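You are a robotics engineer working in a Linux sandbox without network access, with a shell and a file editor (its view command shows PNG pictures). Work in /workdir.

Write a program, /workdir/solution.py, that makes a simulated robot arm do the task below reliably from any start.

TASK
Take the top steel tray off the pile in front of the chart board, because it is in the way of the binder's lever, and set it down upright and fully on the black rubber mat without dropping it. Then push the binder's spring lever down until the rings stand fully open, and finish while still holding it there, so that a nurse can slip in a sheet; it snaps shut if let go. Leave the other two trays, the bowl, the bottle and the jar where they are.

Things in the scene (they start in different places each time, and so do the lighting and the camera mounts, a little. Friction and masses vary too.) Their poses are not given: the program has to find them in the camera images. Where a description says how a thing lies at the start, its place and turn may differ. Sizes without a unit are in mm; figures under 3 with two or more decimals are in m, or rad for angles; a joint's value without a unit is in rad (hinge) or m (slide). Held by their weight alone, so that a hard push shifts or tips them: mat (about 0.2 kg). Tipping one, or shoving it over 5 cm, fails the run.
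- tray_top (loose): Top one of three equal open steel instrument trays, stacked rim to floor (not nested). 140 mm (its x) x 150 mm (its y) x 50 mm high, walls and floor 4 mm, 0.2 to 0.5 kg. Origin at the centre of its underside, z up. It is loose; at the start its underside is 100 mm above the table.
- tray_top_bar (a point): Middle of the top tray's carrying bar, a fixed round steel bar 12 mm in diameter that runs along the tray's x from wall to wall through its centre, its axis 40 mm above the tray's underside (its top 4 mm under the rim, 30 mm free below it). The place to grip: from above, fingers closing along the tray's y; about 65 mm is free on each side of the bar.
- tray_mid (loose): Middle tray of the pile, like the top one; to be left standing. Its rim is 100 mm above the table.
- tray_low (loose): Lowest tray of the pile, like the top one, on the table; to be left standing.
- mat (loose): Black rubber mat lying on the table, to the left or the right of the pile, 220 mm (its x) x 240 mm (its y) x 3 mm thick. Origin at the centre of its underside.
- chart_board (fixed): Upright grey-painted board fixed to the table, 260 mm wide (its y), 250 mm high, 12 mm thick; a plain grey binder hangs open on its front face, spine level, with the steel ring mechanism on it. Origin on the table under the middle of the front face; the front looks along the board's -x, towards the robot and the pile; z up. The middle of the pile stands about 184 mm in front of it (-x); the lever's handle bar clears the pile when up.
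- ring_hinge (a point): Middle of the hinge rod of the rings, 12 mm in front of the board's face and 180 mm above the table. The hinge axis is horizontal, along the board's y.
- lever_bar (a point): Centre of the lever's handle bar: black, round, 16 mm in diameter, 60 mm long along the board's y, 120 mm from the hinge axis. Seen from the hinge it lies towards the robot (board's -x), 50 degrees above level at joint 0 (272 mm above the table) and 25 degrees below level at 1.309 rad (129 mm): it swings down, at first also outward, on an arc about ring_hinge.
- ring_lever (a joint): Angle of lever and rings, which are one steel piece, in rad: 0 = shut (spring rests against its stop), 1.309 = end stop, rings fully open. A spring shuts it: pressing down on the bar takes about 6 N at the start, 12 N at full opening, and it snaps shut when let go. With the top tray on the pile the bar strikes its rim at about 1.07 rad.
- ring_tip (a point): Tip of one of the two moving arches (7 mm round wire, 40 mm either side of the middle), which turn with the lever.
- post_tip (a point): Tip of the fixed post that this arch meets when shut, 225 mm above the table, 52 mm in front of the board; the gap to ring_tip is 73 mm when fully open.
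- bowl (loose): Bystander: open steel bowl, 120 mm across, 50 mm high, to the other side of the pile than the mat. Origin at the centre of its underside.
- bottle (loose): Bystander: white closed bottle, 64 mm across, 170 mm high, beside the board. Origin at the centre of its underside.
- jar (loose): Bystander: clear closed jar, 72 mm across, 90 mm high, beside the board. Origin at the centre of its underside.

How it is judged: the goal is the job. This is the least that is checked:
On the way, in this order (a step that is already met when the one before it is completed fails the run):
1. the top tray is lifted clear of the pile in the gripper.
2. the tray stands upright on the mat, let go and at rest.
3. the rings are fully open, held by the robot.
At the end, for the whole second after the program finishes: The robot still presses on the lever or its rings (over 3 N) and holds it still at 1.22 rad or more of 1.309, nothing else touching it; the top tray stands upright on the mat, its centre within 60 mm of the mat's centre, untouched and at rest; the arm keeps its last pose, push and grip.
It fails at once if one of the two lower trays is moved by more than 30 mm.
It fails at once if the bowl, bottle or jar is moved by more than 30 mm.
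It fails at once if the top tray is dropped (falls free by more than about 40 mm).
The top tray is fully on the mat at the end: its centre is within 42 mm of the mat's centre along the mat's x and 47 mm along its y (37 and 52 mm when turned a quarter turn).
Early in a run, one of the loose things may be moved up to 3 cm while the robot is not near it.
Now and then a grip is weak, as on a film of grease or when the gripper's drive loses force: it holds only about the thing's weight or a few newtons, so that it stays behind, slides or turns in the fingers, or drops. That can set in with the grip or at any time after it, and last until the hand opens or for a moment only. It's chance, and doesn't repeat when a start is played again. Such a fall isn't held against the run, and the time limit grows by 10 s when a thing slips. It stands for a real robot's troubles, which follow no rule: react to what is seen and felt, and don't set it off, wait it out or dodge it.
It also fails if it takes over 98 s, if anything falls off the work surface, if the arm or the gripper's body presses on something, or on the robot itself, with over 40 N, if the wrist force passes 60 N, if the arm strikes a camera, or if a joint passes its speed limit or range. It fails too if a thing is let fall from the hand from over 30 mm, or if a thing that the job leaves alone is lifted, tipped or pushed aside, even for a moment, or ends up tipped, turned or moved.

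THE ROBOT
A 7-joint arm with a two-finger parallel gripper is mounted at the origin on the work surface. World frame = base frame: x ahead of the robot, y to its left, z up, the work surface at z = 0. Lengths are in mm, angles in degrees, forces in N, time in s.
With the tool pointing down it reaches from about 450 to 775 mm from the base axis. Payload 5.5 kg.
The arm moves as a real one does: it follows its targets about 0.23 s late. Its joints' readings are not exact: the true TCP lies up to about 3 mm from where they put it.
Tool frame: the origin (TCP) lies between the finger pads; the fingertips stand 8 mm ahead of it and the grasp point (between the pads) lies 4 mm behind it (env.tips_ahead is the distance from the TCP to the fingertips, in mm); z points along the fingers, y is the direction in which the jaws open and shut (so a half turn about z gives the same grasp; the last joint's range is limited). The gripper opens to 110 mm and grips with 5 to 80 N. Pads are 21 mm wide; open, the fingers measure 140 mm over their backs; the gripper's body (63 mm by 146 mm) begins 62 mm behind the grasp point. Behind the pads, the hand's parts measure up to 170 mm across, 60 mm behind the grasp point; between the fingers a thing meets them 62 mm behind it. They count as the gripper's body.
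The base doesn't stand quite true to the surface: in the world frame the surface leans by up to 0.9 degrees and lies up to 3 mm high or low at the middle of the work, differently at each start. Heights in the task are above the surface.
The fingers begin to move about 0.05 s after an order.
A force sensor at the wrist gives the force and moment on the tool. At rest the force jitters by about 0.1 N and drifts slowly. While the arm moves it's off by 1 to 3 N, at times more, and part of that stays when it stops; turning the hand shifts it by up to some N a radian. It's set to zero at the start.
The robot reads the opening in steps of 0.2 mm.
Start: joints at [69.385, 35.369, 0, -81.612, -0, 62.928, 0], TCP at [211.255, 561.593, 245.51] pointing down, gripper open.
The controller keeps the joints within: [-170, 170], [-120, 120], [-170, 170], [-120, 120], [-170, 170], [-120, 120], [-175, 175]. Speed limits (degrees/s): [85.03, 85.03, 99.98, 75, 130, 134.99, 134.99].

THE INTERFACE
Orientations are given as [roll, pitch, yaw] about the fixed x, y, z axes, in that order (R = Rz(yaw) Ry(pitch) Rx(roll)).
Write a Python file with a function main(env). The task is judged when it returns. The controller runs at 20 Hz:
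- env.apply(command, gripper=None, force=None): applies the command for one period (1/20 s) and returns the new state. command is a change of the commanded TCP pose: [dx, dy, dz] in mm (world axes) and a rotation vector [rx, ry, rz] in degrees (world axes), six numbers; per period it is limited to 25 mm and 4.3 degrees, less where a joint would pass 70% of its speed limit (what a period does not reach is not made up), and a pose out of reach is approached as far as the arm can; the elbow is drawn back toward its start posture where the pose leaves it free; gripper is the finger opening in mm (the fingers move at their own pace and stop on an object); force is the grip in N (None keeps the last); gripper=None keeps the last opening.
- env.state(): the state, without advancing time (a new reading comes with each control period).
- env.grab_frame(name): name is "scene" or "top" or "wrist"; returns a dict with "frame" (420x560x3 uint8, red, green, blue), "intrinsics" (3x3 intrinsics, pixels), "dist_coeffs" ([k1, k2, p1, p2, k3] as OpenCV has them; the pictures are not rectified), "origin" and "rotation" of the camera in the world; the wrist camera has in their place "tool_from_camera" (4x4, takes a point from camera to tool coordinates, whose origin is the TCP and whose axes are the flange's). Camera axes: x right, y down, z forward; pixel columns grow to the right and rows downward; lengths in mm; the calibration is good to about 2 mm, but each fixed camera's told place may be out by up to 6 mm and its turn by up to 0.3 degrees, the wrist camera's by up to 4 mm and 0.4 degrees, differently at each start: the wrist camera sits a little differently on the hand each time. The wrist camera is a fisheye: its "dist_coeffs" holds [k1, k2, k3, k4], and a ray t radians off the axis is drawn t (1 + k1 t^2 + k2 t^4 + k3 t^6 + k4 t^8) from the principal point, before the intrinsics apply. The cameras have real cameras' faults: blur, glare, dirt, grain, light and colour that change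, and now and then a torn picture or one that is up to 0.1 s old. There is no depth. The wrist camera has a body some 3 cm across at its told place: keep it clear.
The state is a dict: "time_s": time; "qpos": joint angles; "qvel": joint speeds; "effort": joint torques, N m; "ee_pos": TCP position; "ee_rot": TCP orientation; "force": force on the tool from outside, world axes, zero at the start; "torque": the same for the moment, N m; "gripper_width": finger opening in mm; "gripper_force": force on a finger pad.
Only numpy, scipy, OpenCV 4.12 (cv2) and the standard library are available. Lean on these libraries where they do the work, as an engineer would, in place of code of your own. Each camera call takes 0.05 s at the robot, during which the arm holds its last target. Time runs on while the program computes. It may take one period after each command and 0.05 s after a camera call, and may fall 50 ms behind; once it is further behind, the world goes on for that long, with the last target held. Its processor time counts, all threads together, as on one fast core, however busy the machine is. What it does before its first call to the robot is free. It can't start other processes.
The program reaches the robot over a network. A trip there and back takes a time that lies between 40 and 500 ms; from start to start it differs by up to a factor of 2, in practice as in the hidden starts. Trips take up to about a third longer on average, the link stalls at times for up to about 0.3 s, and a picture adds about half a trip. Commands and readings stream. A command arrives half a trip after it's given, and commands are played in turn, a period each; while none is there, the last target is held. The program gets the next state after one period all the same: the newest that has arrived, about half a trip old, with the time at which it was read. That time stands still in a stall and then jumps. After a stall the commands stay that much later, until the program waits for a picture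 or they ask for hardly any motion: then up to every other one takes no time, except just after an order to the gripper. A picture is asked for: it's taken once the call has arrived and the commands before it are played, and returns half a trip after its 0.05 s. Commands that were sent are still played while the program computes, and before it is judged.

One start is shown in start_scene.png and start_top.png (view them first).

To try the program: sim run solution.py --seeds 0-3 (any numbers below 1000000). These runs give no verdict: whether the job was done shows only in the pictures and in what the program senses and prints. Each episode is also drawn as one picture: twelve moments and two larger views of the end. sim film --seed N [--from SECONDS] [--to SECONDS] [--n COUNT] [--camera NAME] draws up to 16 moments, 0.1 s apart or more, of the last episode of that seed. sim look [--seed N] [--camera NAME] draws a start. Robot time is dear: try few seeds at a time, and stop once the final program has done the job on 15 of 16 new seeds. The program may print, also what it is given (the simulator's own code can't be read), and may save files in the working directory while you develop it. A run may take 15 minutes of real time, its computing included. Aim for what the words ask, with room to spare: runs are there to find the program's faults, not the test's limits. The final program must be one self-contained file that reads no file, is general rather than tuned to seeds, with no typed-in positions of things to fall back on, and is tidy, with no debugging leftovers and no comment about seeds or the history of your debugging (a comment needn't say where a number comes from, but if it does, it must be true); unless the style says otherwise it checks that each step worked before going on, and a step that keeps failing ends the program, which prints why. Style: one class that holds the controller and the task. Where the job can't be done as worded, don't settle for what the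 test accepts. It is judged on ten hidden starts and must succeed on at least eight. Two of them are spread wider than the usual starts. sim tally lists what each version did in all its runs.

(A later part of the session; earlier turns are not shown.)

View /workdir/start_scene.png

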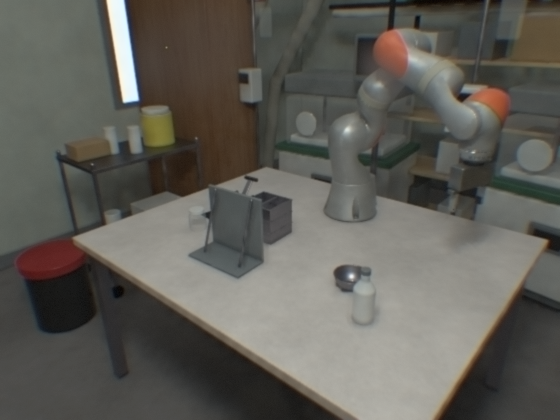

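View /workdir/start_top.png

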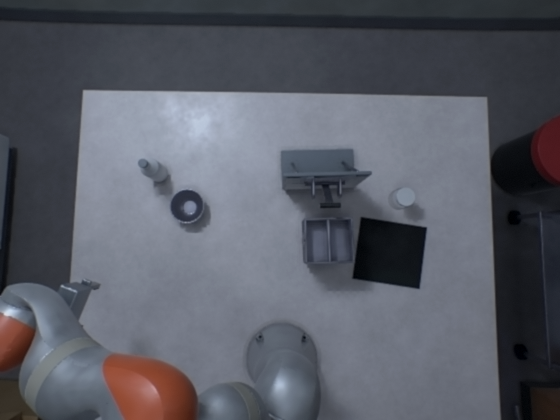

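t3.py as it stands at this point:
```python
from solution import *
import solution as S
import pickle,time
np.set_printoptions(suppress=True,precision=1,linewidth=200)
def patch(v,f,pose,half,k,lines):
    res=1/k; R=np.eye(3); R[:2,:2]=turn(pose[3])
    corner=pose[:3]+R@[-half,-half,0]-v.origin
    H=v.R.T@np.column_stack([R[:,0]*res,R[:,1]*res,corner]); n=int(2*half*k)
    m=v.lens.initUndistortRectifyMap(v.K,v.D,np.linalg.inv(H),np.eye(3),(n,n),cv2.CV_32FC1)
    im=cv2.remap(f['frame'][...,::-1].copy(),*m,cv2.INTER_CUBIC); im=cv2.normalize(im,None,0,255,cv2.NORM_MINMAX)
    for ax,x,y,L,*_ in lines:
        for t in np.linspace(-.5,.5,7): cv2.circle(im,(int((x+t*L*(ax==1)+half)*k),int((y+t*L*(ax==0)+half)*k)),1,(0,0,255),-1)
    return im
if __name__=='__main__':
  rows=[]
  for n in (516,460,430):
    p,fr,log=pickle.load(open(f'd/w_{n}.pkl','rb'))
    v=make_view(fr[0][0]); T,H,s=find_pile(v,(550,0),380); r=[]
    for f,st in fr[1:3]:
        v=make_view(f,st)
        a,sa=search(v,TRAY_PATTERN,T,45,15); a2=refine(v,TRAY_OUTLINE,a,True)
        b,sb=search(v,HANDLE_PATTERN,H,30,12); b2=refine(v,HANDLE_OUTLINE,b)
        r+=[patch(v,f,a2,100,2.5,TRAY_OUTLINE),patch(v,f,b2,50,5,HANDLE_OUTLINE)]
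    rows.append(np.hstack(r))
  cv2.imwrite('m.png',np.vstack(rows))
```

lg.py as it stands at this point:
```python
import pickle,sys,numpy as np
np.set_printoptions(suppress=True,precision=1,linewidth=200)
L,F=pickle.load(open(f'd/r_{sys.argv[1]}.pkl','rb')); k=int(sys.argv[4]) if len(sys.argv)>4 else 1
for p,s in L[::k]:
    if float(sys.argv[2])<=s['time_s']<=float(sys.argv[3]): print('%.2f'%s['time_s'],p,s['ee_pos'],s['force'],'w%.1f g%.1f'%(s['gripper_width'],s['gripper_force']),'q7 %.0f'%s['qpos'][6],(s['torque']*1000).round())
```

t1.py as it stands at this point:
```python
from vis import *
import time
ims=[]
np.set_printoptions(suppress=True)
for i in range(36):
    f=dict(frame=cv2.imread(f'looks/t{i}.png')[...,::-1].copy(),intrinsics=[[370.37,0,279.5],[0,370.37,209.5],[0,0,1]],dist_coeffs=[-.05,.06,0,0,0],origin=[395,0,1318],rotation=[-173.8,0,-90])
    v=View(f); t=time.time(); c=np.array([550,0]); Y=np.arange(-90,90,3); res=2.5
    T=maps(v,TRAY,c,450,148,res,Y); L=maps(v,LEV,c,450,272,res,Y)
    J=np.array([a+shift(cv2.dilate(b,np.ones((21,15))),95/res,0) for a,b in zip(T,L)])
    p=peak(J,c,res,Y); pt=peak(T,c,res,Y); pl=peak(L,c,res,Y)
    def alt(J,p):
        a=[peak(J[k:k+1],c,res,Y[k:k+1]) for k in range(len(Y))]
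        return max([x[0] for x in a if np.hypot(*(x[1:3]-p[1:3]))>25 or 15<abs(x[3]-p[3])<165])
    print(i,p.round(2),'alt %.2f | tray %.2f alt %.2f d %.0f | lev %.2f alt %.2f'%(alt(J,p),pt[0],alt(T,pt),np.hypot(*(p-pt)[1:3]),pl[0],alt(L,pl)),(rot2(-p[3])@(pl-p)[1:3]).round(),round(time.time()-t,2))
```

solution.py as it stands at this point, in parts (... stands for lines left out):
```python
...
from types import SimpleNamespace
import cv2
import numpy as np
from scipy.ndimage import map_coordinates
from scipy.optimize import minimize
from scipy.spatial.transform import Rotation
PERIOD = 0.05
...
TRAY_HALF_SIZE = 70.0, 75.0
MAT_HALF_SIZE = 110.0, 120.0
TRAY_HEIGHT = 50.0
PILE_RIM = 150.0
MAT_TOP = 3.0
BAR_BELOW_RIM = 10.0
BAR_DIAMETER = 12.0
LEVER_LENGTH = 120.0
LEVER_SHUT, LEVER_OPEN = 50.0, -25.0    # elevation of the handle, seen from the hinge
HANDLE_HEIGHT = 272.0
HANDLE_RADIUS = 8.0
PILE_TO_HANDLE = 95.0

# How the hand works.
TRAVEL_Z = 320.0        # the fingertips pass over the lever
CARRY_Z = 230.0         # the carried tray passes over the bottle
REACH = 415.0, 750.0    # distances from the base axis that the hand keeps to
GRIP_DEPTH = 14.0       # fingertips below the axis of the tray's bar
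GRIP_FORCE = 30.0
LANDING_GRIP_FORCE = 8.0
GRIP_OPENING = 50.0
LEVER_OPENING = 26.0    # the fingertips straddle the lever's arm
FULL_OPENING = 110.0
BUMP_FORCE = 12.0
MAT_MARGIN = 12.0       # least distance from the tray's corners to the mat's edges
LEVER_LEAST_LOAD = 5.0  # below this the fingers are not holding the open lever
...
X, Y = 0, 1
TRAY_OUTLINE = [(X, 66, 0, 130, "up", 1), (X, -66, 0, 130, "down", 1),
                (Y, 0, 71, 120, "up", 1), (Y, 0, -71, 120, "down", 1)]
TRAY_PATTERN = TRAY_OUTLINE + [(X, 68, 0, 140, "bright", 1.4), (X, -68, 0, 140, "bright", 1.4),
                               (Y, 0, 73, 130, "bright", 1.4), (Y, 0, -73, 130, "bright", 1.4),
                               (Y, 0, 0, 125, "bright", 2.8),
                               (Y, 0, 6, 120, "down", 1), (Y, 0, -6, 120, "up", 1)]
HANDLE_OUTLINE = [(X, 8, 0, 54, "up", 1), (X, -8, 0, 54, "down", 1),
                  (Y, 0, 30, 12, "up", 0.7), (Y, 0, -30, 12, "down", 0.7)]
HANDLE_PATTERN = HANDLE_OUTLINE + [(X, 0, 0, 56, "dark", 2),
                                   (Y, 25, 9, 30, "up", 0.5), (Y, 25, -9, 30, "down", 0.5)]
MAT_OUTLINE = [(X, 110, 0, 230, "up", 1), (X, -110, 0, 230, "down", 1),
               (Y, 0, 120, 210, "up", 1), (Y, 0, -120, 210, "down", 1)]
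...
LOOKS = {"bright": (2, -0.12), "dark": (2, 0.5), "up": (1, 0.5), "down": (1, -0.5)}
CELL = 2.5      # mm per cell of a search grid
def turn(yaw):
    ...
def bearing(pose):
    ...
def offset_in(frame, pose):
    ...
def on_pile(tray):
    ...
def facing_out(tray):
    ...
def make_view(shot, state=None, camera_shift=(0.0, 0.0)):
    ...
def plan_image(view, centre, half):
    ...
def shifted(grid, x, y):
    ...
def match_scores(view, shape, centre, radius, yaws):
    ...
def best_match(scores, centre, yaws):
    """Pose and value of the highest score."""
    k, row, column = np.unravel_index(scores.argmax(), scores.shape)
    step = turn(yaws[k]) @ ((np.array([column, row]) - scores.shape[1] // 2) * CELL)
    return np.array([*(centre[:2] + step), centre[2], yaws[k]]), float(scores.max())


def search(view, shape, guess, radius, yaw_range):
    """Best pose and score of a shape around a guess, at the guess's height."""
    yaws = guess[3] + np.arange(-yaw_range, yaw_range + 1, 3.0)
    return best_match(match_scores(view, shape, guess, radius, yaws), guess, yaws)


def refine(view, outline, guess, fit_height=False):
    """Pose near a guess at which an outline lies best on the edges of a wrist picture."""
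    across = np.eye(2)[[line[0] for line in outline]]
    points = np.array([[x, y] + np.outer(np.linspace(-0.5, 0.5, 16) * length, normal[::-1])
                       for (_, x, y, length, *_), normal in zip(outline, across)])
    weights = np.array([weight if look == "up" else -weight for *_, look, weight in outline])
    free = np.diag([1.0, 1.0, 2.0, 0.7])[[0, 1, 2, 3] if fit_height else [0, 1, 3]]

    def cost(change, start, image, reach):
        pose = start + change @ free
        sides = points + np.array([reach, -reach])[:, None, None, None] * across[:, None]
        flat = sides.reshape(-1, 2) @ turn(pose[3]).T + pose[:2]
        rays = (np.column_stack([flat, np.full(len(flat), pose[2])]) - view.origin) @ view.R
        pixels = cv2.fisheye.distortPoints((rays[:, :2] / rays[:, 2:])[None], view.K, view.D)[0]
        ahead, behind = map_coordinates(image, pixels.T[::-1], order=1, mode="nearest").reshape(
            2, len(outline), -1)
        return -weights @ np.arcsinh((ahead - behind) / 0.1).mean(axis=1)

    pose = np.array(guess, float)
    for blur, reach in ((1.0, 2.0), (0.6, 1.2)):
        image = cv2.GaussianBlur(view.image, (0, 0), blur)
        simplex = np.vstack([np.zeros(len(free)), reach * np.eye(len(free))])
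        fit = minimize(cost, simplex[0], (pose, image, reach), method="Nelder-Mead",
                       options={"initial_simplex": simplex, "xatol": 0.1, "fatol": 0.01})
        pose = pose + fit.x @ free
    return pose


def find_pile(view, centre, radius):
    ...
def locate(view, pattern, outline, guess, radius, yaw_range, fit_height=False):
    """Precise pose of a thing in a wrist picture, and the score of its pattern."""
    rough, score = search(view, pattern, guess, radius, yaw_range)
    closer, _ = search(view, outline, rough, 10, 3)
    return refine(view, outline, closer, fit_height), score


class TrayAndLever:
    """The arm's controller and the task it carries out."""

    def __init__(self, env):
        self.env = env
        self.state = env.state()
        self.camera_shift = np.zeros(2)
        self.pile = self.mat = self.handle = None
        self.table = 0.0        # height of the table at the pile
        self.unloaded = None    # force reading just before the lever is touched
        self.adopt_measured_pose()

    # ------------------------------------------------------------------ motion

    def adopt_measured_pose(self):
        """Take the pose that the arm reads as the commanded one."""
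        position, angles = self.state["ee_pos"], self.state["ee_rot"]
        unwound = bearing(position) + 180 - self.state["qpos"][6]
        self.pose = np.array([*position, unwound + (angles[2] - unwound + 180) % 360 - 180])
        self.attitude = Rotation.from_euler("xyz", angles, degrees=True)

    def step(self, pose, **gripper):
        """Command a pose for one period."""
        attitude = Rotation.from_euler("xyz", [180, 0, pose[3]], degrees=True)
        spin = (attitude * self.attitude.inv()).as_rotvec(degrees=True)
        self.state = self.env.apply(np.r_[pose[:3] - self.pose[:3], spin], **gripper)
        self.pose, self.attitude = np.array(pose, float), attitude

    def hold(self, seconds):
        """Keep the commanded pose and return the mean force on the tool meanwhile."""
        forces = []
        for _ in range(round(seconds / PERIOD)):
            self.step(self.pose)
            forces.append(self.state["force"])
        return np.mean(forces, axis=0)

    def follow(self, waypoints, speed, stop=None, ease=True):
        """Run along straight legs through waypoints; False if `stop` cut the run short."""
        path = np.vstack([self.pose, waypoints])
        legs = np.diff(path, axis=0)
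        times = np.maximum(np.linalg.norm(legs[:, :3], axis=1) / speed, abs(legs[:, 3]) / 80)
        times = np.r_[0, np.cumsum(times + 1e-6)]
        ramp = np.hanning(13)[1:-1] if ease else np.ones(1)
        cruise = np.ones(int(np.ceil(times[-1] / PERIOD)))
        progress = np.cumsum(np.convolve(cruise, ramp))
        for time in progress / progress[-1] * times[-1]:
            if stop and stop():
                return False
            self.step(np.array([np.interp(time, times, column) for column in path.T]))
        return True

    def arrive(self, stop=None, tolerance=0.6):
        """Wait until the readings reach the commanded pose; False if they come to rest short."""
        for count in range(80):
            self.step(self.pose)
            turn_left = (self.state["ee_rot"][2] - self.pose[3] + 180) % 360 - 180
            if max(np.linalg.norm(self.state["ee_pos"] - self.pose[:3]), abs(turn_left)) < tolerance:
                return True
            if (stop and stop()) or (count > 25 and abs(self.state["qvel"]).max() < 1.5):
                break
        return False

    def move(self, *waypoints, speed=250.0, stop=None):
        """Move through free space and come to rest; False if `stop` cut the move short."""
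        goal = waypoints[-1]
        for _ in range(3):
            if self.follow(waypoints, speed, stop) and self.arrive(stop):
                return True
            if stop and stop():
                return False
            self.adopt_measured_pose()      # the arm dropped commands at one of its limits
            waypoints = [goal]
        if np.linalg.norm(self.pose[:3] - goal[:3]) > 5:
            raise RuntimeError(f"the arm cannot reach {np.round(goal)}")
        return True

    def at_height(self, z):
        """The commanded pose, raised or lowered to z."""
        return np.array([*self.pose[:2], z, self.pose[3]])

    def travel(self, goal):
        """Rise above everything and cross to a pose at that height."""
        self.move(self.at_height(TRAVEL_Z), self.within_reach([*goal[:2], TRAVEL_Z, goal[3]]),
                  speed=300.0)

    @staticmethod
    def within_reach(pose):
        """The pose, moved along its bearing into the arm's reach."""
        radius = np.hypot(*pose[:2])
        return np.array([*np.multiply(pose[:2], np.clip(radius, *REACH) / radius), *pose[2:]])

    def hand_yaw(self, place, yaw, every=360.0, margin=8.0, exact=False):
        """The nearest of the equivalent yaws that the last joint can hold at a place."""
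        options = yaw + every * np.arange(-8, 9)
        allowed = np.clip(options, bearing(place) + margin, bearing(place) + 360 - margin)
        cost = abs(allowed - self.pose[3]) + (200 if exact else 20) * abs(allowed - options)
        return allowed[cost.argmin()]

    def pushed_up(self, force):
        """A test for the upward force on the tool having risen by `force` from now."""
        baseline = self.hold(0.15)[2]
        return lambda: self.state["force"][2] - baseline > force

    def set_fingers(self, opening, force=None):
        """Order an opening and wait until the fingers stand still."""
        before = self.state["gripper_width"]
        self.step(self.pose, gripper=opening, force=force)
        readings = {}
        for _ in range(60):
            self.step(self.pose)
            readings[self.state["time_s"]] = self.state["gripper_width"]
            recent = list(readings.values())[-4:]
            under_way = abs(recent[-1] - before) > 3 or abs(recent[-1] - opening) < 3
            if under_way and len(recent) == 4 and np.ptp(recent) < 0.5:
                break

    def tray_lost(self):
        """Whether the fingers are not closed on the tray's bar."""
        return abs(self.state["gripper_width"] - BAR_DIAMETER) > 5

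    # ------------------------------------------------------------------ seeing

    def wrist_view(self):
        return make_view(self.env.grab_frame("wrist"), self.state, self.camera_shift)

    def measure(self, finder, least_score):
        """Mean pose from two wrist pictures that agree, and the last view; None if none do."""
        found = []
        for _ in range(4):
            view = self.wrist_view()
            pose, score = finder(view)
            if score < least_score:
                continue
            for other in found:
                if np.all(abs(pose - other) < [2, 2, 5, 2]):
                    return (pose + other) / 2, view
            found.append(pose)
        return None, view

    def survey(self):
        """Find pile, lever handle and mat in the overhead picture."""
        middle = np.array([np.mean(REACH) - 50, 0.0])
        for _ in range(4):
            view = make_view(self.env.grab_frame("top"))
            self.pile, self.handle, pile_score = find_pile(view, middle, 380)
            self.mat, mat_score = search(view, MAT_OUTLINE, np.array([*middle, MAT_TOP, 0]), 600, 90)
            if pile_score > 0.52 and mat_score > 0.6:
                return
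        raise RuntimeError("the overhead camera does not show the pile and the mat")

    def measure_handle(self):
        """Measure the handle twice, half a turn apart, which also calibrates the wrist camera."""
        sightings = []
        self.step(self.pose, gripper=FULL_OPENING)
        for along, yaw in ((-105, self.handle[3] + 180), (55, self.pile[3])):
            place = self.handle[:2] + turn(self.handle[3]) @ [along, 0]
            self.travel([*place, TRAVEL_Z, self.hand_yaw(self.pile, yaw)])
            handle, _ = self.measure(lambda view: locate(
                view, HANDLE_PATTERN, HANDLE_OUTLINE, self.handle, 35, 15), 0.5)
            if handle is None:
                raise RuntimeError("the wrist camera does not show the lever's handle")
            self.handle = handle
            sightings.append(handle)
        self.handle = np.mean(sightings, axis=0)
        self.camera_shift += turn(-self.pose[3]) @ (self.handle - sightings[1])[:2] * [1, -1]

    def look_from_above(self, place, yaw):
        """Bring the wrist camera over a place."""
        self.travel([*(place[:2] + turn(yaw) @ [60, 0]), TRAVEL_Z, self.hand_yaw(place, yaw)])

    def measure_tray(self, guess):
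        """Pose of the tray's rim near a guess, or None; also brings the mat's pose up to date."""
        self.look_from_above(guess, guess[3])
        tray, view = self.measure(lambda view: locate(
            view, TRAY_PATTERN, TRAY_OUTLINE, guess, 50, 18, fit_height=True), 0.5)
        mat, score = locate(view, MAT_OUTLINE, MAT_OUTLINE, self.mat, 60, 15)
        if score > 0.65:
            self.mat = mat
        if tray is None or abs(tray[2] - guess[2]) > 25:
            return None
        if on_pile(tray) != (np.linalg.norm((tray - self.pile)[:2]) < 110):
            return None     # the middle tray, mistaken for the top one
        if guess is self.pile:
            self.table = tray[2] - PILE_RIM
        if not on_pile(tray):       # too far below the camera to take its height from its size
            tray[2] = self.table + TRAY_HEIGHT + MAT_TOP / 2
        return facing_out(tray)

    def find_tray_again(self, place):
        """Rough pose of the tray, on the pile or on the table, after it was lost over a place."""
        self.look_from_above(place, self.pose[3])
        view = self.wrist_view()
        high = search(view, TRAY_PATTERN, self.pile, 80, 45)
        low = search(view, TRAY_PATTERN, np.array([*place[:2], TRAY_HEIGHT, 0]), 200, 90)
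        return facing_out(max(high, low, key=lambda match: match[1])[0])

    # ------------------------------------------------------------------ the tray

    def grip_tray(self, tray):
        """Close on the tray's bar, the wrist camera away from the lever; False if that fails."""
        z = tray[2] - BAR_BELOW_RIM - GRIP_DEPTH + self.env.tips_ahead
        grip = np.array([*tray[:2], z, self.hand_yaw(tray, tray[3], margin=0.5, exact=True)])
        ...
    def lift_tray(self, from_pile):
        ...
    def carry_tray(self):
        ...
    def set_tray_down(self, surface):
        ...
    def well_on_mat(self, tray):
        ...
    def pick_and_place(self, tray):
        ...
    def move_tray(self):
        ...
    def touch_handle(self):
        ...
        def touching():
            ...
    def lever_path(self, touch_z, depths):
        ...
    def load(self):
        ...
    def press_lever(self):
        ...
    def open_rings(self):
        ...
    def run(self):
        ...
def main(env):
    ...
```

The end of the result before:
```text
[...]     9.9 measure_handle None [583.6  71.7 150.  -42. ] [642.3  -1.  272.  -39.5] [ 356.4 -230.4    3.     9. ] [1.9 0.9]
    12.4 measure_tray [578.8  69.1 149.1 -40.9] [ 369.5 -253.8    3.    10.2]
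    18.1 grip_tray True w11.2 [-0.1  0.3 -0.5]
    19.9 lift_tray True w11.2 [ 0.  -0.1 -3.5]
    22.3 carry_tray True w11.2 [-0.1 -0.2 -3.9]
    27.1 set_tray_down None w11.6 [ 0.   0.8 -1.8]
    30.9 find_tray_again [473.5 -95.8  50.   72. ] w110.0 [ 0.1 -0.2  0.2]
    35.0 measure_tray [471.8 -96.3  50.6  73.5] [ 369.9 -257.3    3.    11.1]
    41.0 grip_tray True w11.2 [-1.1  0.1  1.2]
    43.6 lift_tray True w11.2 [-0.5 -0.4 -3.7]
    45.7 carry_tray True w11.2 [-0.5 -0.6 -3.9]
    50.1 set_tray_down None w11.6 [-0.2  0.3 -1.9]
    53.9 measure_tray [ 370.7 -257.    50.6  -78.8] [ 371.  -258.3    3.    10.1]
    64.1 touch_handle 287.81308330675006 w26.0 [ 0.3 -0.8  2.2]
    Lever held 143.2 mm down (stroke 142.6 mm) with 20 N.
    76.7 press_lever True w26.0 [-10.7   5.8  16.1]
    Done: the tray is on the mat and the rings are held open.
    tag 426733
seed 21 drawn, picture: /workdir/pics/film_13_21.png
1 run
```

```bash
cd /workdir; cat > t5.py <<'E'
from t3 import *
for tag,pile in ((416146,[525,171,150,-6.9]),(426733,[579,69,150,-41]),(385201,[497,88,150,-9.5])):
    L,F=pickle.load(open(f'd/r_{tag}.pkl','rb')); pile=np.array(pile,float)
    for f,st in F[5:]:
        v=make_view(f,st); c=v.origin
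        h=search(v,TRAY_PATTERN,pile,80,45); l=search(v,TRAY_PATTERN,np.array([*c[:2],50,0]),200,90); lp=search(v,TRAY_PATTERN,np.array([*pile[:2],50,pile[3]]),90,20)
        print(tag,'%.1f'%st['time_s'],c,'high',h[0],'%.2f'%h[1],'low',l[0],'%.2f'%l[1],'low@pile %.2f'%lp[1])
E
python3 t5.py; python3 lg.py 416146 10 16 5
```

View /workdir/pics/film_13_21.png

```text
416146 16.1 [503.4 185.6 449.5] high [524.7 168.5 150.   -6.9] 0.73 low [564.2 262.2  50.   -6. ] 0.52 low@pile 0.48
416146 16.1 [503.4 185.6 449.5] high [524.7 168.5 150.   -6.9] 0.77 low [564.2 262.2  50.   -6. ] 0.51 low@pile 0.48
416146 37.8 [521.   47.7 449.3] high [529.7 147.8 150.   -6.9] 0.62 low [505.3 -41.5  50.  -72. ] 0.77 low@pile 0.50
416146 40.1 [518.4 -13.5 449.5] high [531.3 140.  150.   -6.9] 0.48 low [505.5 -38.7  50.  -72. ] 0.83 low@pile 0.54
416146 40.1 [518.4 -13.5 449.5] high [531.3 140.  150.   -6.9] 0.49 low [505.5 -38.7  50.  -72. ] 0.84 low@pile 0.53
416146 61.9 [ 508.9 -279.4  449.4] high [528.1  92.6 150.   -6.9] 0.53 low [ 490.4 -298.5   50.    87. ] 0.71 low@pile 0.62
416146 61.9 [ 508.9 -279.4  449.4] high [528.1  92.6 150.   -6.9] 0.53 low [ 490.4 -298.5   50.    87. ] 0.71 low@pile 0.62
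426733 12.4 [580.9  99.7 449.5] high [578.8  72.5 150.  -41. ] 0.87 low [537.4  51.4  50.  -42. ] 0.55 low@pile 0.53
426733 12.4 [580.9  99.7 449.5] high [578.8  72.5 150.  -41. ] 0.86 low [537.4  51.4  50.  -42. ] 0.55 low@pile 0.54
426733 30.9 [528.8 -33.2 449.2] high [558.6  46.9 150.  -38. ] 0.47 low [474.7 -94.5  50.   72. ] 0.81 low@pile 0.55
426733 35.0 [ 449.4 -110.7  449.5] high [534.2  25.1 150.  -41. ] 0.46 low [470.9 -98.4  50.   75. ] 0.74 low@pile 0.68
426733 35.0 [ 449.4 -110.7  449.5] high [534.2  25.1 150.  -41. ] 0.47 low [470.9 -98.4  50.   75. ] 0.74 low@pile 0.69
426733 53.9 [ 360.2 -284.8  449.5] high [540.4  13.1 150.  -41. ] 0.28 low [ 370.2 -259.7   50.   -78. ] 0.82 low@pile 0.39
426733 53.9 [ 360.2 -284.8  449.5] high [540.4  13.1 150.  -41. ] 0.28 low [ 370.2 -259.7   50.   -78. ] 0.82 low@pile 0.40
385201 12.5 [482.9 108.1 449.6] high [487.5  92.1 150.   -9.5] 0.84 low [452.2  -6.   50.   -9. ] 0.48 low@pile 0.46
385201 12.5 [482.9 108.1 449.6] high [487.5  92.1 150.   -9.5] 0.84 low [452.2  -6.   50.   -9. ] 0.47 low@pile 0.47
385201 22.1 [478.9 110.7 449.4] high [485.5  95.  150.   -9.5] 0.84 low [453.5  -1.7  50.   -9. ] 0.51 low@pile 0.46
385201 24.1 [466.4 115.6 449.6] high [485.5  95.  150.   -9.5] 0.82 low [467.8  -3.5  50.   -9. ] 0.49 low@pile 0.46
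385201 24.1 [466.4 115.6 449.6] high [485.5  95.  150.   -9.5] 0.83 low [467.8  -3.5  50.   -9. ] 0.49 low@pile 0.46
385201 45.0 [ 542.3 -267.4  449.5] high [512.2  27.2 150.   -9.5] 0.44 low [ 532.3 -288.2   50.   -75. ] 0.71 low@pile 0.45
385201 45.0 [ 542.3 -267.4  449.5] high [512.2  27.2 150.   -9.5] 0.44 low [ 532.3 -288.2   50.   -75. ] 0.71 low@pile 0.44
385201 45.0 [ 542.3 -267.4  449.5] high [512.2  27.2 150.   -9.5] 0.43 low [ 532.3 -288.2   50.   -75. ] 0.71 low@pile 0.44
11.45 [669.2 159.5 320.  354. ] [669.3 159.5 320. ] [ 1.4  0.7 -0.1] w110.0 g0.0 q7 -156 [  6. -10. -19.]
11.71 [648.  159.2 320.  354. ] [669.3 159.6 320. ] [1.4 0.6 0. ] w110.0 g0.0 q7 -156 [  9.  -9. -24.]
11.96 [594.6 158.4 320.  354. ] [669.1 159.5 319.9] [1.9 0.7 0. ] w110.0 g0.0 q7 -156 [  6. -27. -24.]
12.21 [581.8 158.2 320.  354. ] [656.5 159.5 320. ] [ 2.8  0.9 -0.1] w110.0 g0.0 q7 -156 [  5. -98. -29.]
12.46 [581.8 158.2 320.  354. ] [615.2 159.2 320.5] [1.4 0.3 1. ] w110.0 g0.0 q7 -155 [  1.  42. -32.]
12.71 [581.8 158.2 320.  354. ] [589.  158.5 320.3] [ 0.7  0.5 -0.2] w110.0 g0.0 q7 -155 [  4.  36. -28.]
12.96 [581.8 158.2 320.  354. ] [583.9 158.3 320.1] [ 1.7  0.6 -0.1] w110.0 g0.0 q7 -155 [  6.  -3. -35.]
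13.21 [581.8 158.2 320.  354. ] [583.3 158.2 320. ] [ 1.5  0.7 -0.2] w110.0 g0.0 q7 -155 [  6.  -6. -25.]
13.46 [581.8 158.2 320.  354. ] [583.2 158.2 320. ] [ 1.6  0.8 -0.2] w110.0 g0.0 q7 -156 [  2.  -8. -28.]
13.71 [581.8 158.2 320.  354. ] [583.2 158.2 320. ] [ 1.7  0.7 -0.2] w110.0 g0.0 q7 -156 [  1.  -9. -34.]
13.95 [581.8 158.2 320.  354. ] [583.2 158.2 320. ] [ 1.7  0.8 -0.2] w110.0 g0.0 q7 -156 [  2.  -6. -34.]
14.21 [581.8 158.2 320.  354. ] [583.2 158.2 320. ] [ 1.6  0.7 -0.2] w110.0 g0.0 q7 -157 [  4. -11. -39.]
14.45 [581.8 158.2 320.  354. ] [583.2 158.2 320. ] [ 1.7  0.6 -0.1] w110.0 g0.0 q7 -157 [ -3.  -6. -30.]
14.70 [581.8 158.2 320.  354. ] [583.2 158.3 320. ] [ 1.7  0.7 -0.2] w110.0 g0.0 q7 -157 [  7. -10. -28.]
14.96 [581.8 158.2 320.  354. ] [583.2 158.2 320. ] [ 1.7  0.6 -0.2] w110.0 g0.0 q7 -157 [  4. -11. -29.]
15.21 [583.1 158.2 320.  354. ] [583.2 158.3 320. ] [ 1.7  0.7 -0.2] w110.0 g0.0 q7 -157 [  4.  -7. -30.]
15.46 [582.4 158.2 320.  354. ] [583.2 158.2 320. ] [ 1.7  0.7 -0.2] w110.0 g0.0 q7 -157 [ -1. -17. -35.]
15.70 [581.8 158.2 320.  354. ] [583.2 158.2 320. ] [ 1.8  0.7 -0.2] w110.0 g0.0 q7 -158 [  5. -11. -28.]
15.93 [581.8 158.2 320.  354. ] [582.8 158.2 320. ] [ 1.8  0.7 -0.2] w110.0 g0.0 q7 -158 [  3.  -8. -29.]
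```

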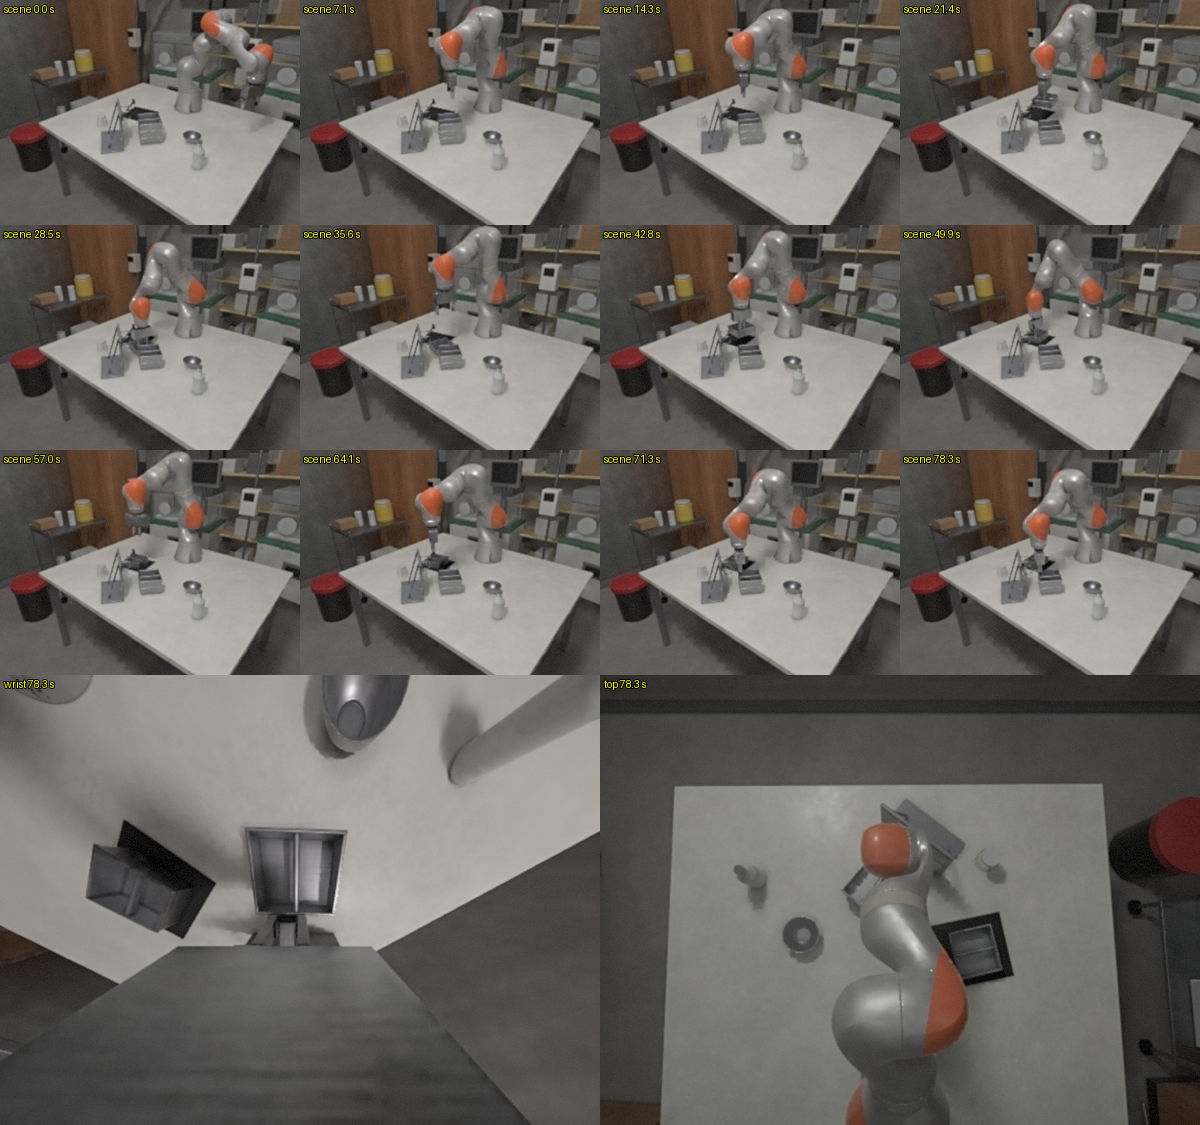

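```bash
cd /workdir; python3 - <<'E'
s=open('solution.py').read()
def rep(a,b):
    global s
    assert a in s,a
    s=s.replace(a,b)
a=s.index('def search('); b=s.index('def refine(')
s=s[:a]+'''def search(view, shape, guess, radius, yaw_range, pile=None):
    """Best pose and score of a shape around a guess, at its height and not where `pile` is."""
    yaws = guess[3] + np.arange(-yaw_range, yaw_range + 1, 3.0)
    scores = match_scores(view, shape, guess, radius, yaws)
    if pile is not None:
        for grid, yaw in zip(scores, yaws):
            cell = turn(-yaw) @ (pile - guess)[:2] / CELL + len(grid) // 2
            cv2.circle(grid, cell.round().astype(int).tolist(), int(PILE_ZONE / CELL), 0, cv2.FILLED)
    return best_match(scores, guess, yaws)


'''+s[b:]
a=s.index('        high = search(view'); b=s.index('    # ------------------------------------------------------------------ the tray')
s=s[:a]+'''        high, high_score = search(view, TRAY_PATTERN, self.pile, 80, 45)
        _, middle_score = search(view, TRAY_PATTERN, self.pile - [0, 0, TRAY_HEIGHT, 0], 40, 15)
        low, low_score = search(view, TRAY_PATTERN, np.array([*place[:2], TRAY_HEIGHT, 0]),
                                200, 90, self.pile)
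        return facing_out(high if high_score > max(middle_score, low_score) else low)

'''+s[b:]
rep("[:2]) < 110):","[:2]) < PILE_ZONE):")
rep("PILE_TO_HANDLE = 95.0\n","PILE_TO_HANDLE = 95.0\nPILE_ZONE = 115.0       # a tray this near the pile's middle cannot be standing on the table\n")
a=s.index('        for count in range(80):'); b=s.index('    def move(')
s=s[:a]+'''        readings = {}
        for count in range(80):
            self.step(self.pose)
            turn_left = (self.state["ee_rot"][2] - self.pose[3] + 180) % 360 - 180
            error = np.r_[self.state["ee_pos"] - self.pose[:3], turn_left]
            if np.linalg.norm(error) < tolerance:
                return True
            readings[self.state["time_s"]] = error
            at_rest = count > 28 and np.ptp(list(readings.values())[-5:], axis=0).max() < 0.2
            if at_rest or (stop and stop()):
                break
        return False

'''+s[b:]
open('solution.py','w').write(s)
E
for s in $(seq 36 95); do p=$(sim look --seed $s --camera top | awk '{print $2}'); cp $p looks/t$s.png; done
cat > t6.py <<'E'
from t3 import *
ims=[]
for i in range(36,96):
    f=dict(frame=cv2.imread(f'looks/t{i}.png')[...,::-1].copy(),intrinsics=[[370.37,0,279.5],[0,370.37,209.5],[0,0,1]],dist_coeffs=[-.05,.06,0,0,0],origin=[395,0,1318],rotation=[-173.8,0,-90])
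    v=make_view(f); T,H,s=find_pile(v,(532,0),380); M,sm=search(v,MAT_OUTLINE,np.array([532,0,3,0.]),600,90)
    print(i,T,offset_in(T,H),H[3]-T[3],round(s,2),round(sm,2),'r %.0f %.0f'%(np.hypot(*T[:2]),np.hypot(*M[:2])),'rel %.0f'%(T[3]-bearing(T)))
    im=f['frame'][...,::-1].copy()
    for b,(hx,hy) in((T,(70,75)),(M,(110,120)),(H,(8,30))):
        P=np.array([[1,1],[1,-1],[-1,-1],[-1,1]])*[hx,hy]@turn(b[3]).T+b[:2]
        c=(np.c_[P,[b[2]]*4]-v.origin)@v.R
        cv2.polylines(im,[cv2.projectPoints(c,np.zeros(3),np.zeros(3),v.K,v.D)[0].round().astype(np.int32)],True,(0,0,255))
    ims.append(im[120:310,110:450])
cv2.imwrite('m.png',np.vstack([np.hstack(ims[i:i+6]) for i in range(0,60,6)]))
L,F=pickle.load(open('d/r_416146.pkl','rb')); pile=np.array([525,171,150,-6.9])
for f,st in F[5:]:
    v=make_view(f,st); print([round(x[1],2) for x in (search(v,TRAY_PATTERN,pile,80,45),search(v,TRAY_PATTERN,pile-[0,0,50,0],40,15),search(v,TRAY_PATTERN,np.array([*v.origin[:2],50,0]),200,90,pile))])
E
python3 t6.py
```

View /workdir/m.png

```text
36 [444.1  20.7 150.  -18. ] [87.1 -7.1] -3.0 0.76 1.0 r 445 536 rel -21
37 [411.3 -86.8 150.  -12. ] [100.    2.5] 0.0 0.79 1.0 r 420 552 rel -0
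38 [509.  -1. 150.  15.] [84.1 17. ] 3.0 0.85 1.0 r 509 481 rel 15
39 [507.7 102.3 150.  -12. ] [123.1 -11. ] 3.0 0.47 1.0 r 518 560 rel -23
40 [453.1 136.4 150.  -24. ] [ 97.5 -15. ] 0.0 0.8 1.0 r 473 575 rel -41
41 [494.3 -76.1 150.   21. ] [87.6  2.9] -3.0 0.54 1.0 r 500 528 rel 30
42 [496.8 -71.6 150.    6. ] [ 92.5 -17.5] 0.0 0.72 1.0 r 502 570 rel 14
43 [ 484.5 -145.   150.     0. ] [102.5  12.5] 0.0 0.74 1.0 r 506 625 rel 17
44 [ 476.5 -188.9  150.    24. ] [ 93.  -10.1] 3.0 0.84 1.0 r 513 642 rel 46
45 [485.7 -47.1 150.  -15. ] [102.1  -7.9] -3.0 0.64 1.0 r 488 521 rel -9
46 [ 471.1 -159.5  150.    -3. ] [89.4 12.2] 3.0 0.65 1.0 r 497 482 rel 16
47 [495.6  51.  150.   12. ] [82.6  3.2] -3.0 0.69 1.0 r 498 526 rel 6
48 [464.5 -92.5 150.    0. ] [ 93.2 -12.6] 3.0 0.87 1.0 r 474 560 rel 11
49 [508.1 -55.6 150.   15. ] [90.4  7.8] -3.0 0.81 1.0 r 511 441 rel 21
50 [521.9 -23.7 150.    6. ] [95. -0.] 0.0 0.74 1.0 r 522 575 rel 9
51 [440.7 -89.4 150.  -15. ] [95.   2.5] 0.0 0.75 1.0 r 450 544 rel -4
52 [472.   52.5 150.   -9. ] [ 95.  -12.5] 0.0 0.86 1.0 r 475 471 rel -15
53 [449.3 -21.8 150.   30. ] [102.5  -7.5] 0.0 0.84 1.0 r 450 464 rel 33
54 [482. 110. 150.   0.] [102.2   5.4] 3.0 0.68 1.0 r 494 620 rel -13
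55 [435.6 135.5 150.  -12. ] [ 94.3 -12.5] -3.0 0.65 1.0 r 456 535 rel -29
56 [531.1 -77.7 150.    3. ] [95.  12.5] 0.0 0.69 1.0 r 537 598 rel 11
57 [416.7  49.6 150.   12. ] [97.9  7.4] -3.0 0.75 1.0 r 420 438 rel 5
58 [397.3  92.9 150.   21. ] [99.2 15.2] 3.0 0.72 0.98 r 408 602 rel 8
59 [494.6  51.5 150.   -9. ] [100.   -0.3] -3.0 0.66 1.0 r 497 573 rel -15
60 [ 509.2 -213.6  150.     6. ] [87.5 -0.4] 3.0 0.73 0.91 r 552 590 rel 29
61 [ 434.5 -262.5  150.     0. ] [110.   5.] 0.0 0.58 1.0 r 508 540 rel 31
62 [544.5  24.5 150.  -27. ] [ 94.1 -17.5] -3.0 0.71 1.0 r 545 511 rel -30
63 [477.2  76.1 150.   -6. ] [95.3  5. ] -3.0 0.76 1.0 r 483 432 rel -15
64 [ 411.3 -134.   150.     3. ] [101.7  15.4] 3.0 0.66 1.0 r 433 549 rel 21
65 [501.4  94.8 150.  -21. ] [85.  0.] 0.0 0.79 1.0 r 510 566 rel -32
66 [ 432.9 -109.4  150.     9. ] [100.  -22.5] 0.0 0.68 1.0 r 446 577 rel 23
67 [518.3  55.3 150.  -24. ] [99.9  2.8] 3.0 0.83 1.0 r 521 533 rel -30
68 [450.6  73.7 150.   36. ] [97.5 -5. ] 0.0 0.8 1.0 r 457 445 rel 27
69 [497. -70. 150.   0.] [87.8 -5.4] 3.0 0.86 1.0 r 502 522 rel 8
70 [538.9 -89.8 150.    6. ] [89.6  7.2] 3.0 0.78 1.0 r 546 537 rel 15
71 [466.1  23.8 150.   15. ] [92.5 15. ] 0.0 0.84 1.0 r 467 473 rel 12
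72 [423.   11.2 150.  -33. ] [80.  12.5] 0.0 0.79 1.0 r 423 464 rel -35
73 [504.4 -91.7 150.   24. ] [93.7 25. ] 3.0 0.86 1.0 r 513 639 rel 34
74 [466.3 -42.9 150.   24. ] [92.2 -4.9] -3.0 0.77 1.0 r 468 609 rel 29
75 [474.2  13.  150.   15. ] [82.  -9.3] -3.0 0.69 1.0 r 474 484 rel 13
76 [438.  -22.4 150.    3. ] [110.   -0.8] -3.0 0.66 1.0 r 439 481 rel 6
77 [504.7  -7.3 150.  -30. ] [99.7  5.3] 3.0 0.84 1.0 r 505 534 rel -29
78 [504.7  91.2 150.    3. ] [87.2 -4.6] -3.0 0.82 1.0 r 513 531 rel -7
79 [514.4  -1.6 150.   -3. ] [97.5 15. ] 0.0 0.73 1.0 r 514 445 rel -3
80 [ 468.5 -190.4  150.    21. ] [87.5  7.5] 0.0 0.81 1.0 r 506 612 rel 43
81 [545.7  11.1 150.   -6. ] [97.5  0. ] 0.0 0.74 1.0 r 546 488 rel -7
82 [518.6 -64.2 150.    6. ] [89.5 -9.7] -3.0 0.72 1.0 r 523 523 rel 13
83 [510.9 -82.9 150.  -21. ] [102.5  10. ] 0.0 0.73 1.0 r 518 572 rel -12
84 [547.5  24.7 150.   27. ] [82.5 -2.5] 0.0 0.8 1.0 r 548 532 rel 24
85 [476.8 -48.5 150.    6. ] [82.5 -7.5] 0.0 0.79 1.0 r 479 535 rel 12
86 [397.8 -98.1 150.   15. ] [110.4  -6.7] 3.0 0.8 1.0 r 410 585 rel 29
87 [526.8   5.9 150.  -30. ] [100.3   4.7] -3.0 0.84 1.0 r 527 686 rel -31
88 [451.6 -41.6 150.   21. ] [86.6 17.1] 3.0 0.56 1.0 r 453 513 rel 26
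89 [506.5  32.6 150.  -27. ] [ 92.5 -15. ] 0.0 0.78 1.0 r 508 466 rel -31
90 [443.5 113.  150.    3. ] [97.5 15. ] 0.0 0.65 1.0 r 458 614 rel -11
91 [467.   57.5 150.    0. ] [ 90.  -12.5] 0.0 0.81 1.0 r 471 549 rel -7
92 [494.4  62.6 150.  -21. ] [100.5  -9.7] 3.0 0.82 1.0 r 498 590 rel -28
93 [514.4  34.6 150.   12. ] [87.5 12.5] 0.0 0.82 1.0 r 516 440 rel 8
94 [446.2 110.4 150.    9. ] [97.6  2.4] -3.0 0.72 1.0 r 460 602 rel -5
95 [489.8 198.1 150.  -12. ] [97.2 -5.1] -3.0 0.76 1.0 r 528 568 rel -34
[0.73, 0.45, 0.41]
[0.77, 0.45, 0.41]
[0.62, 0.85, 0.77]
[0.48, 0.81, 0.83]
[0.49, 0.81, 0.84]
[0.53, 0.56, 0.71]
[0.53, 0.56, 0.71]
```

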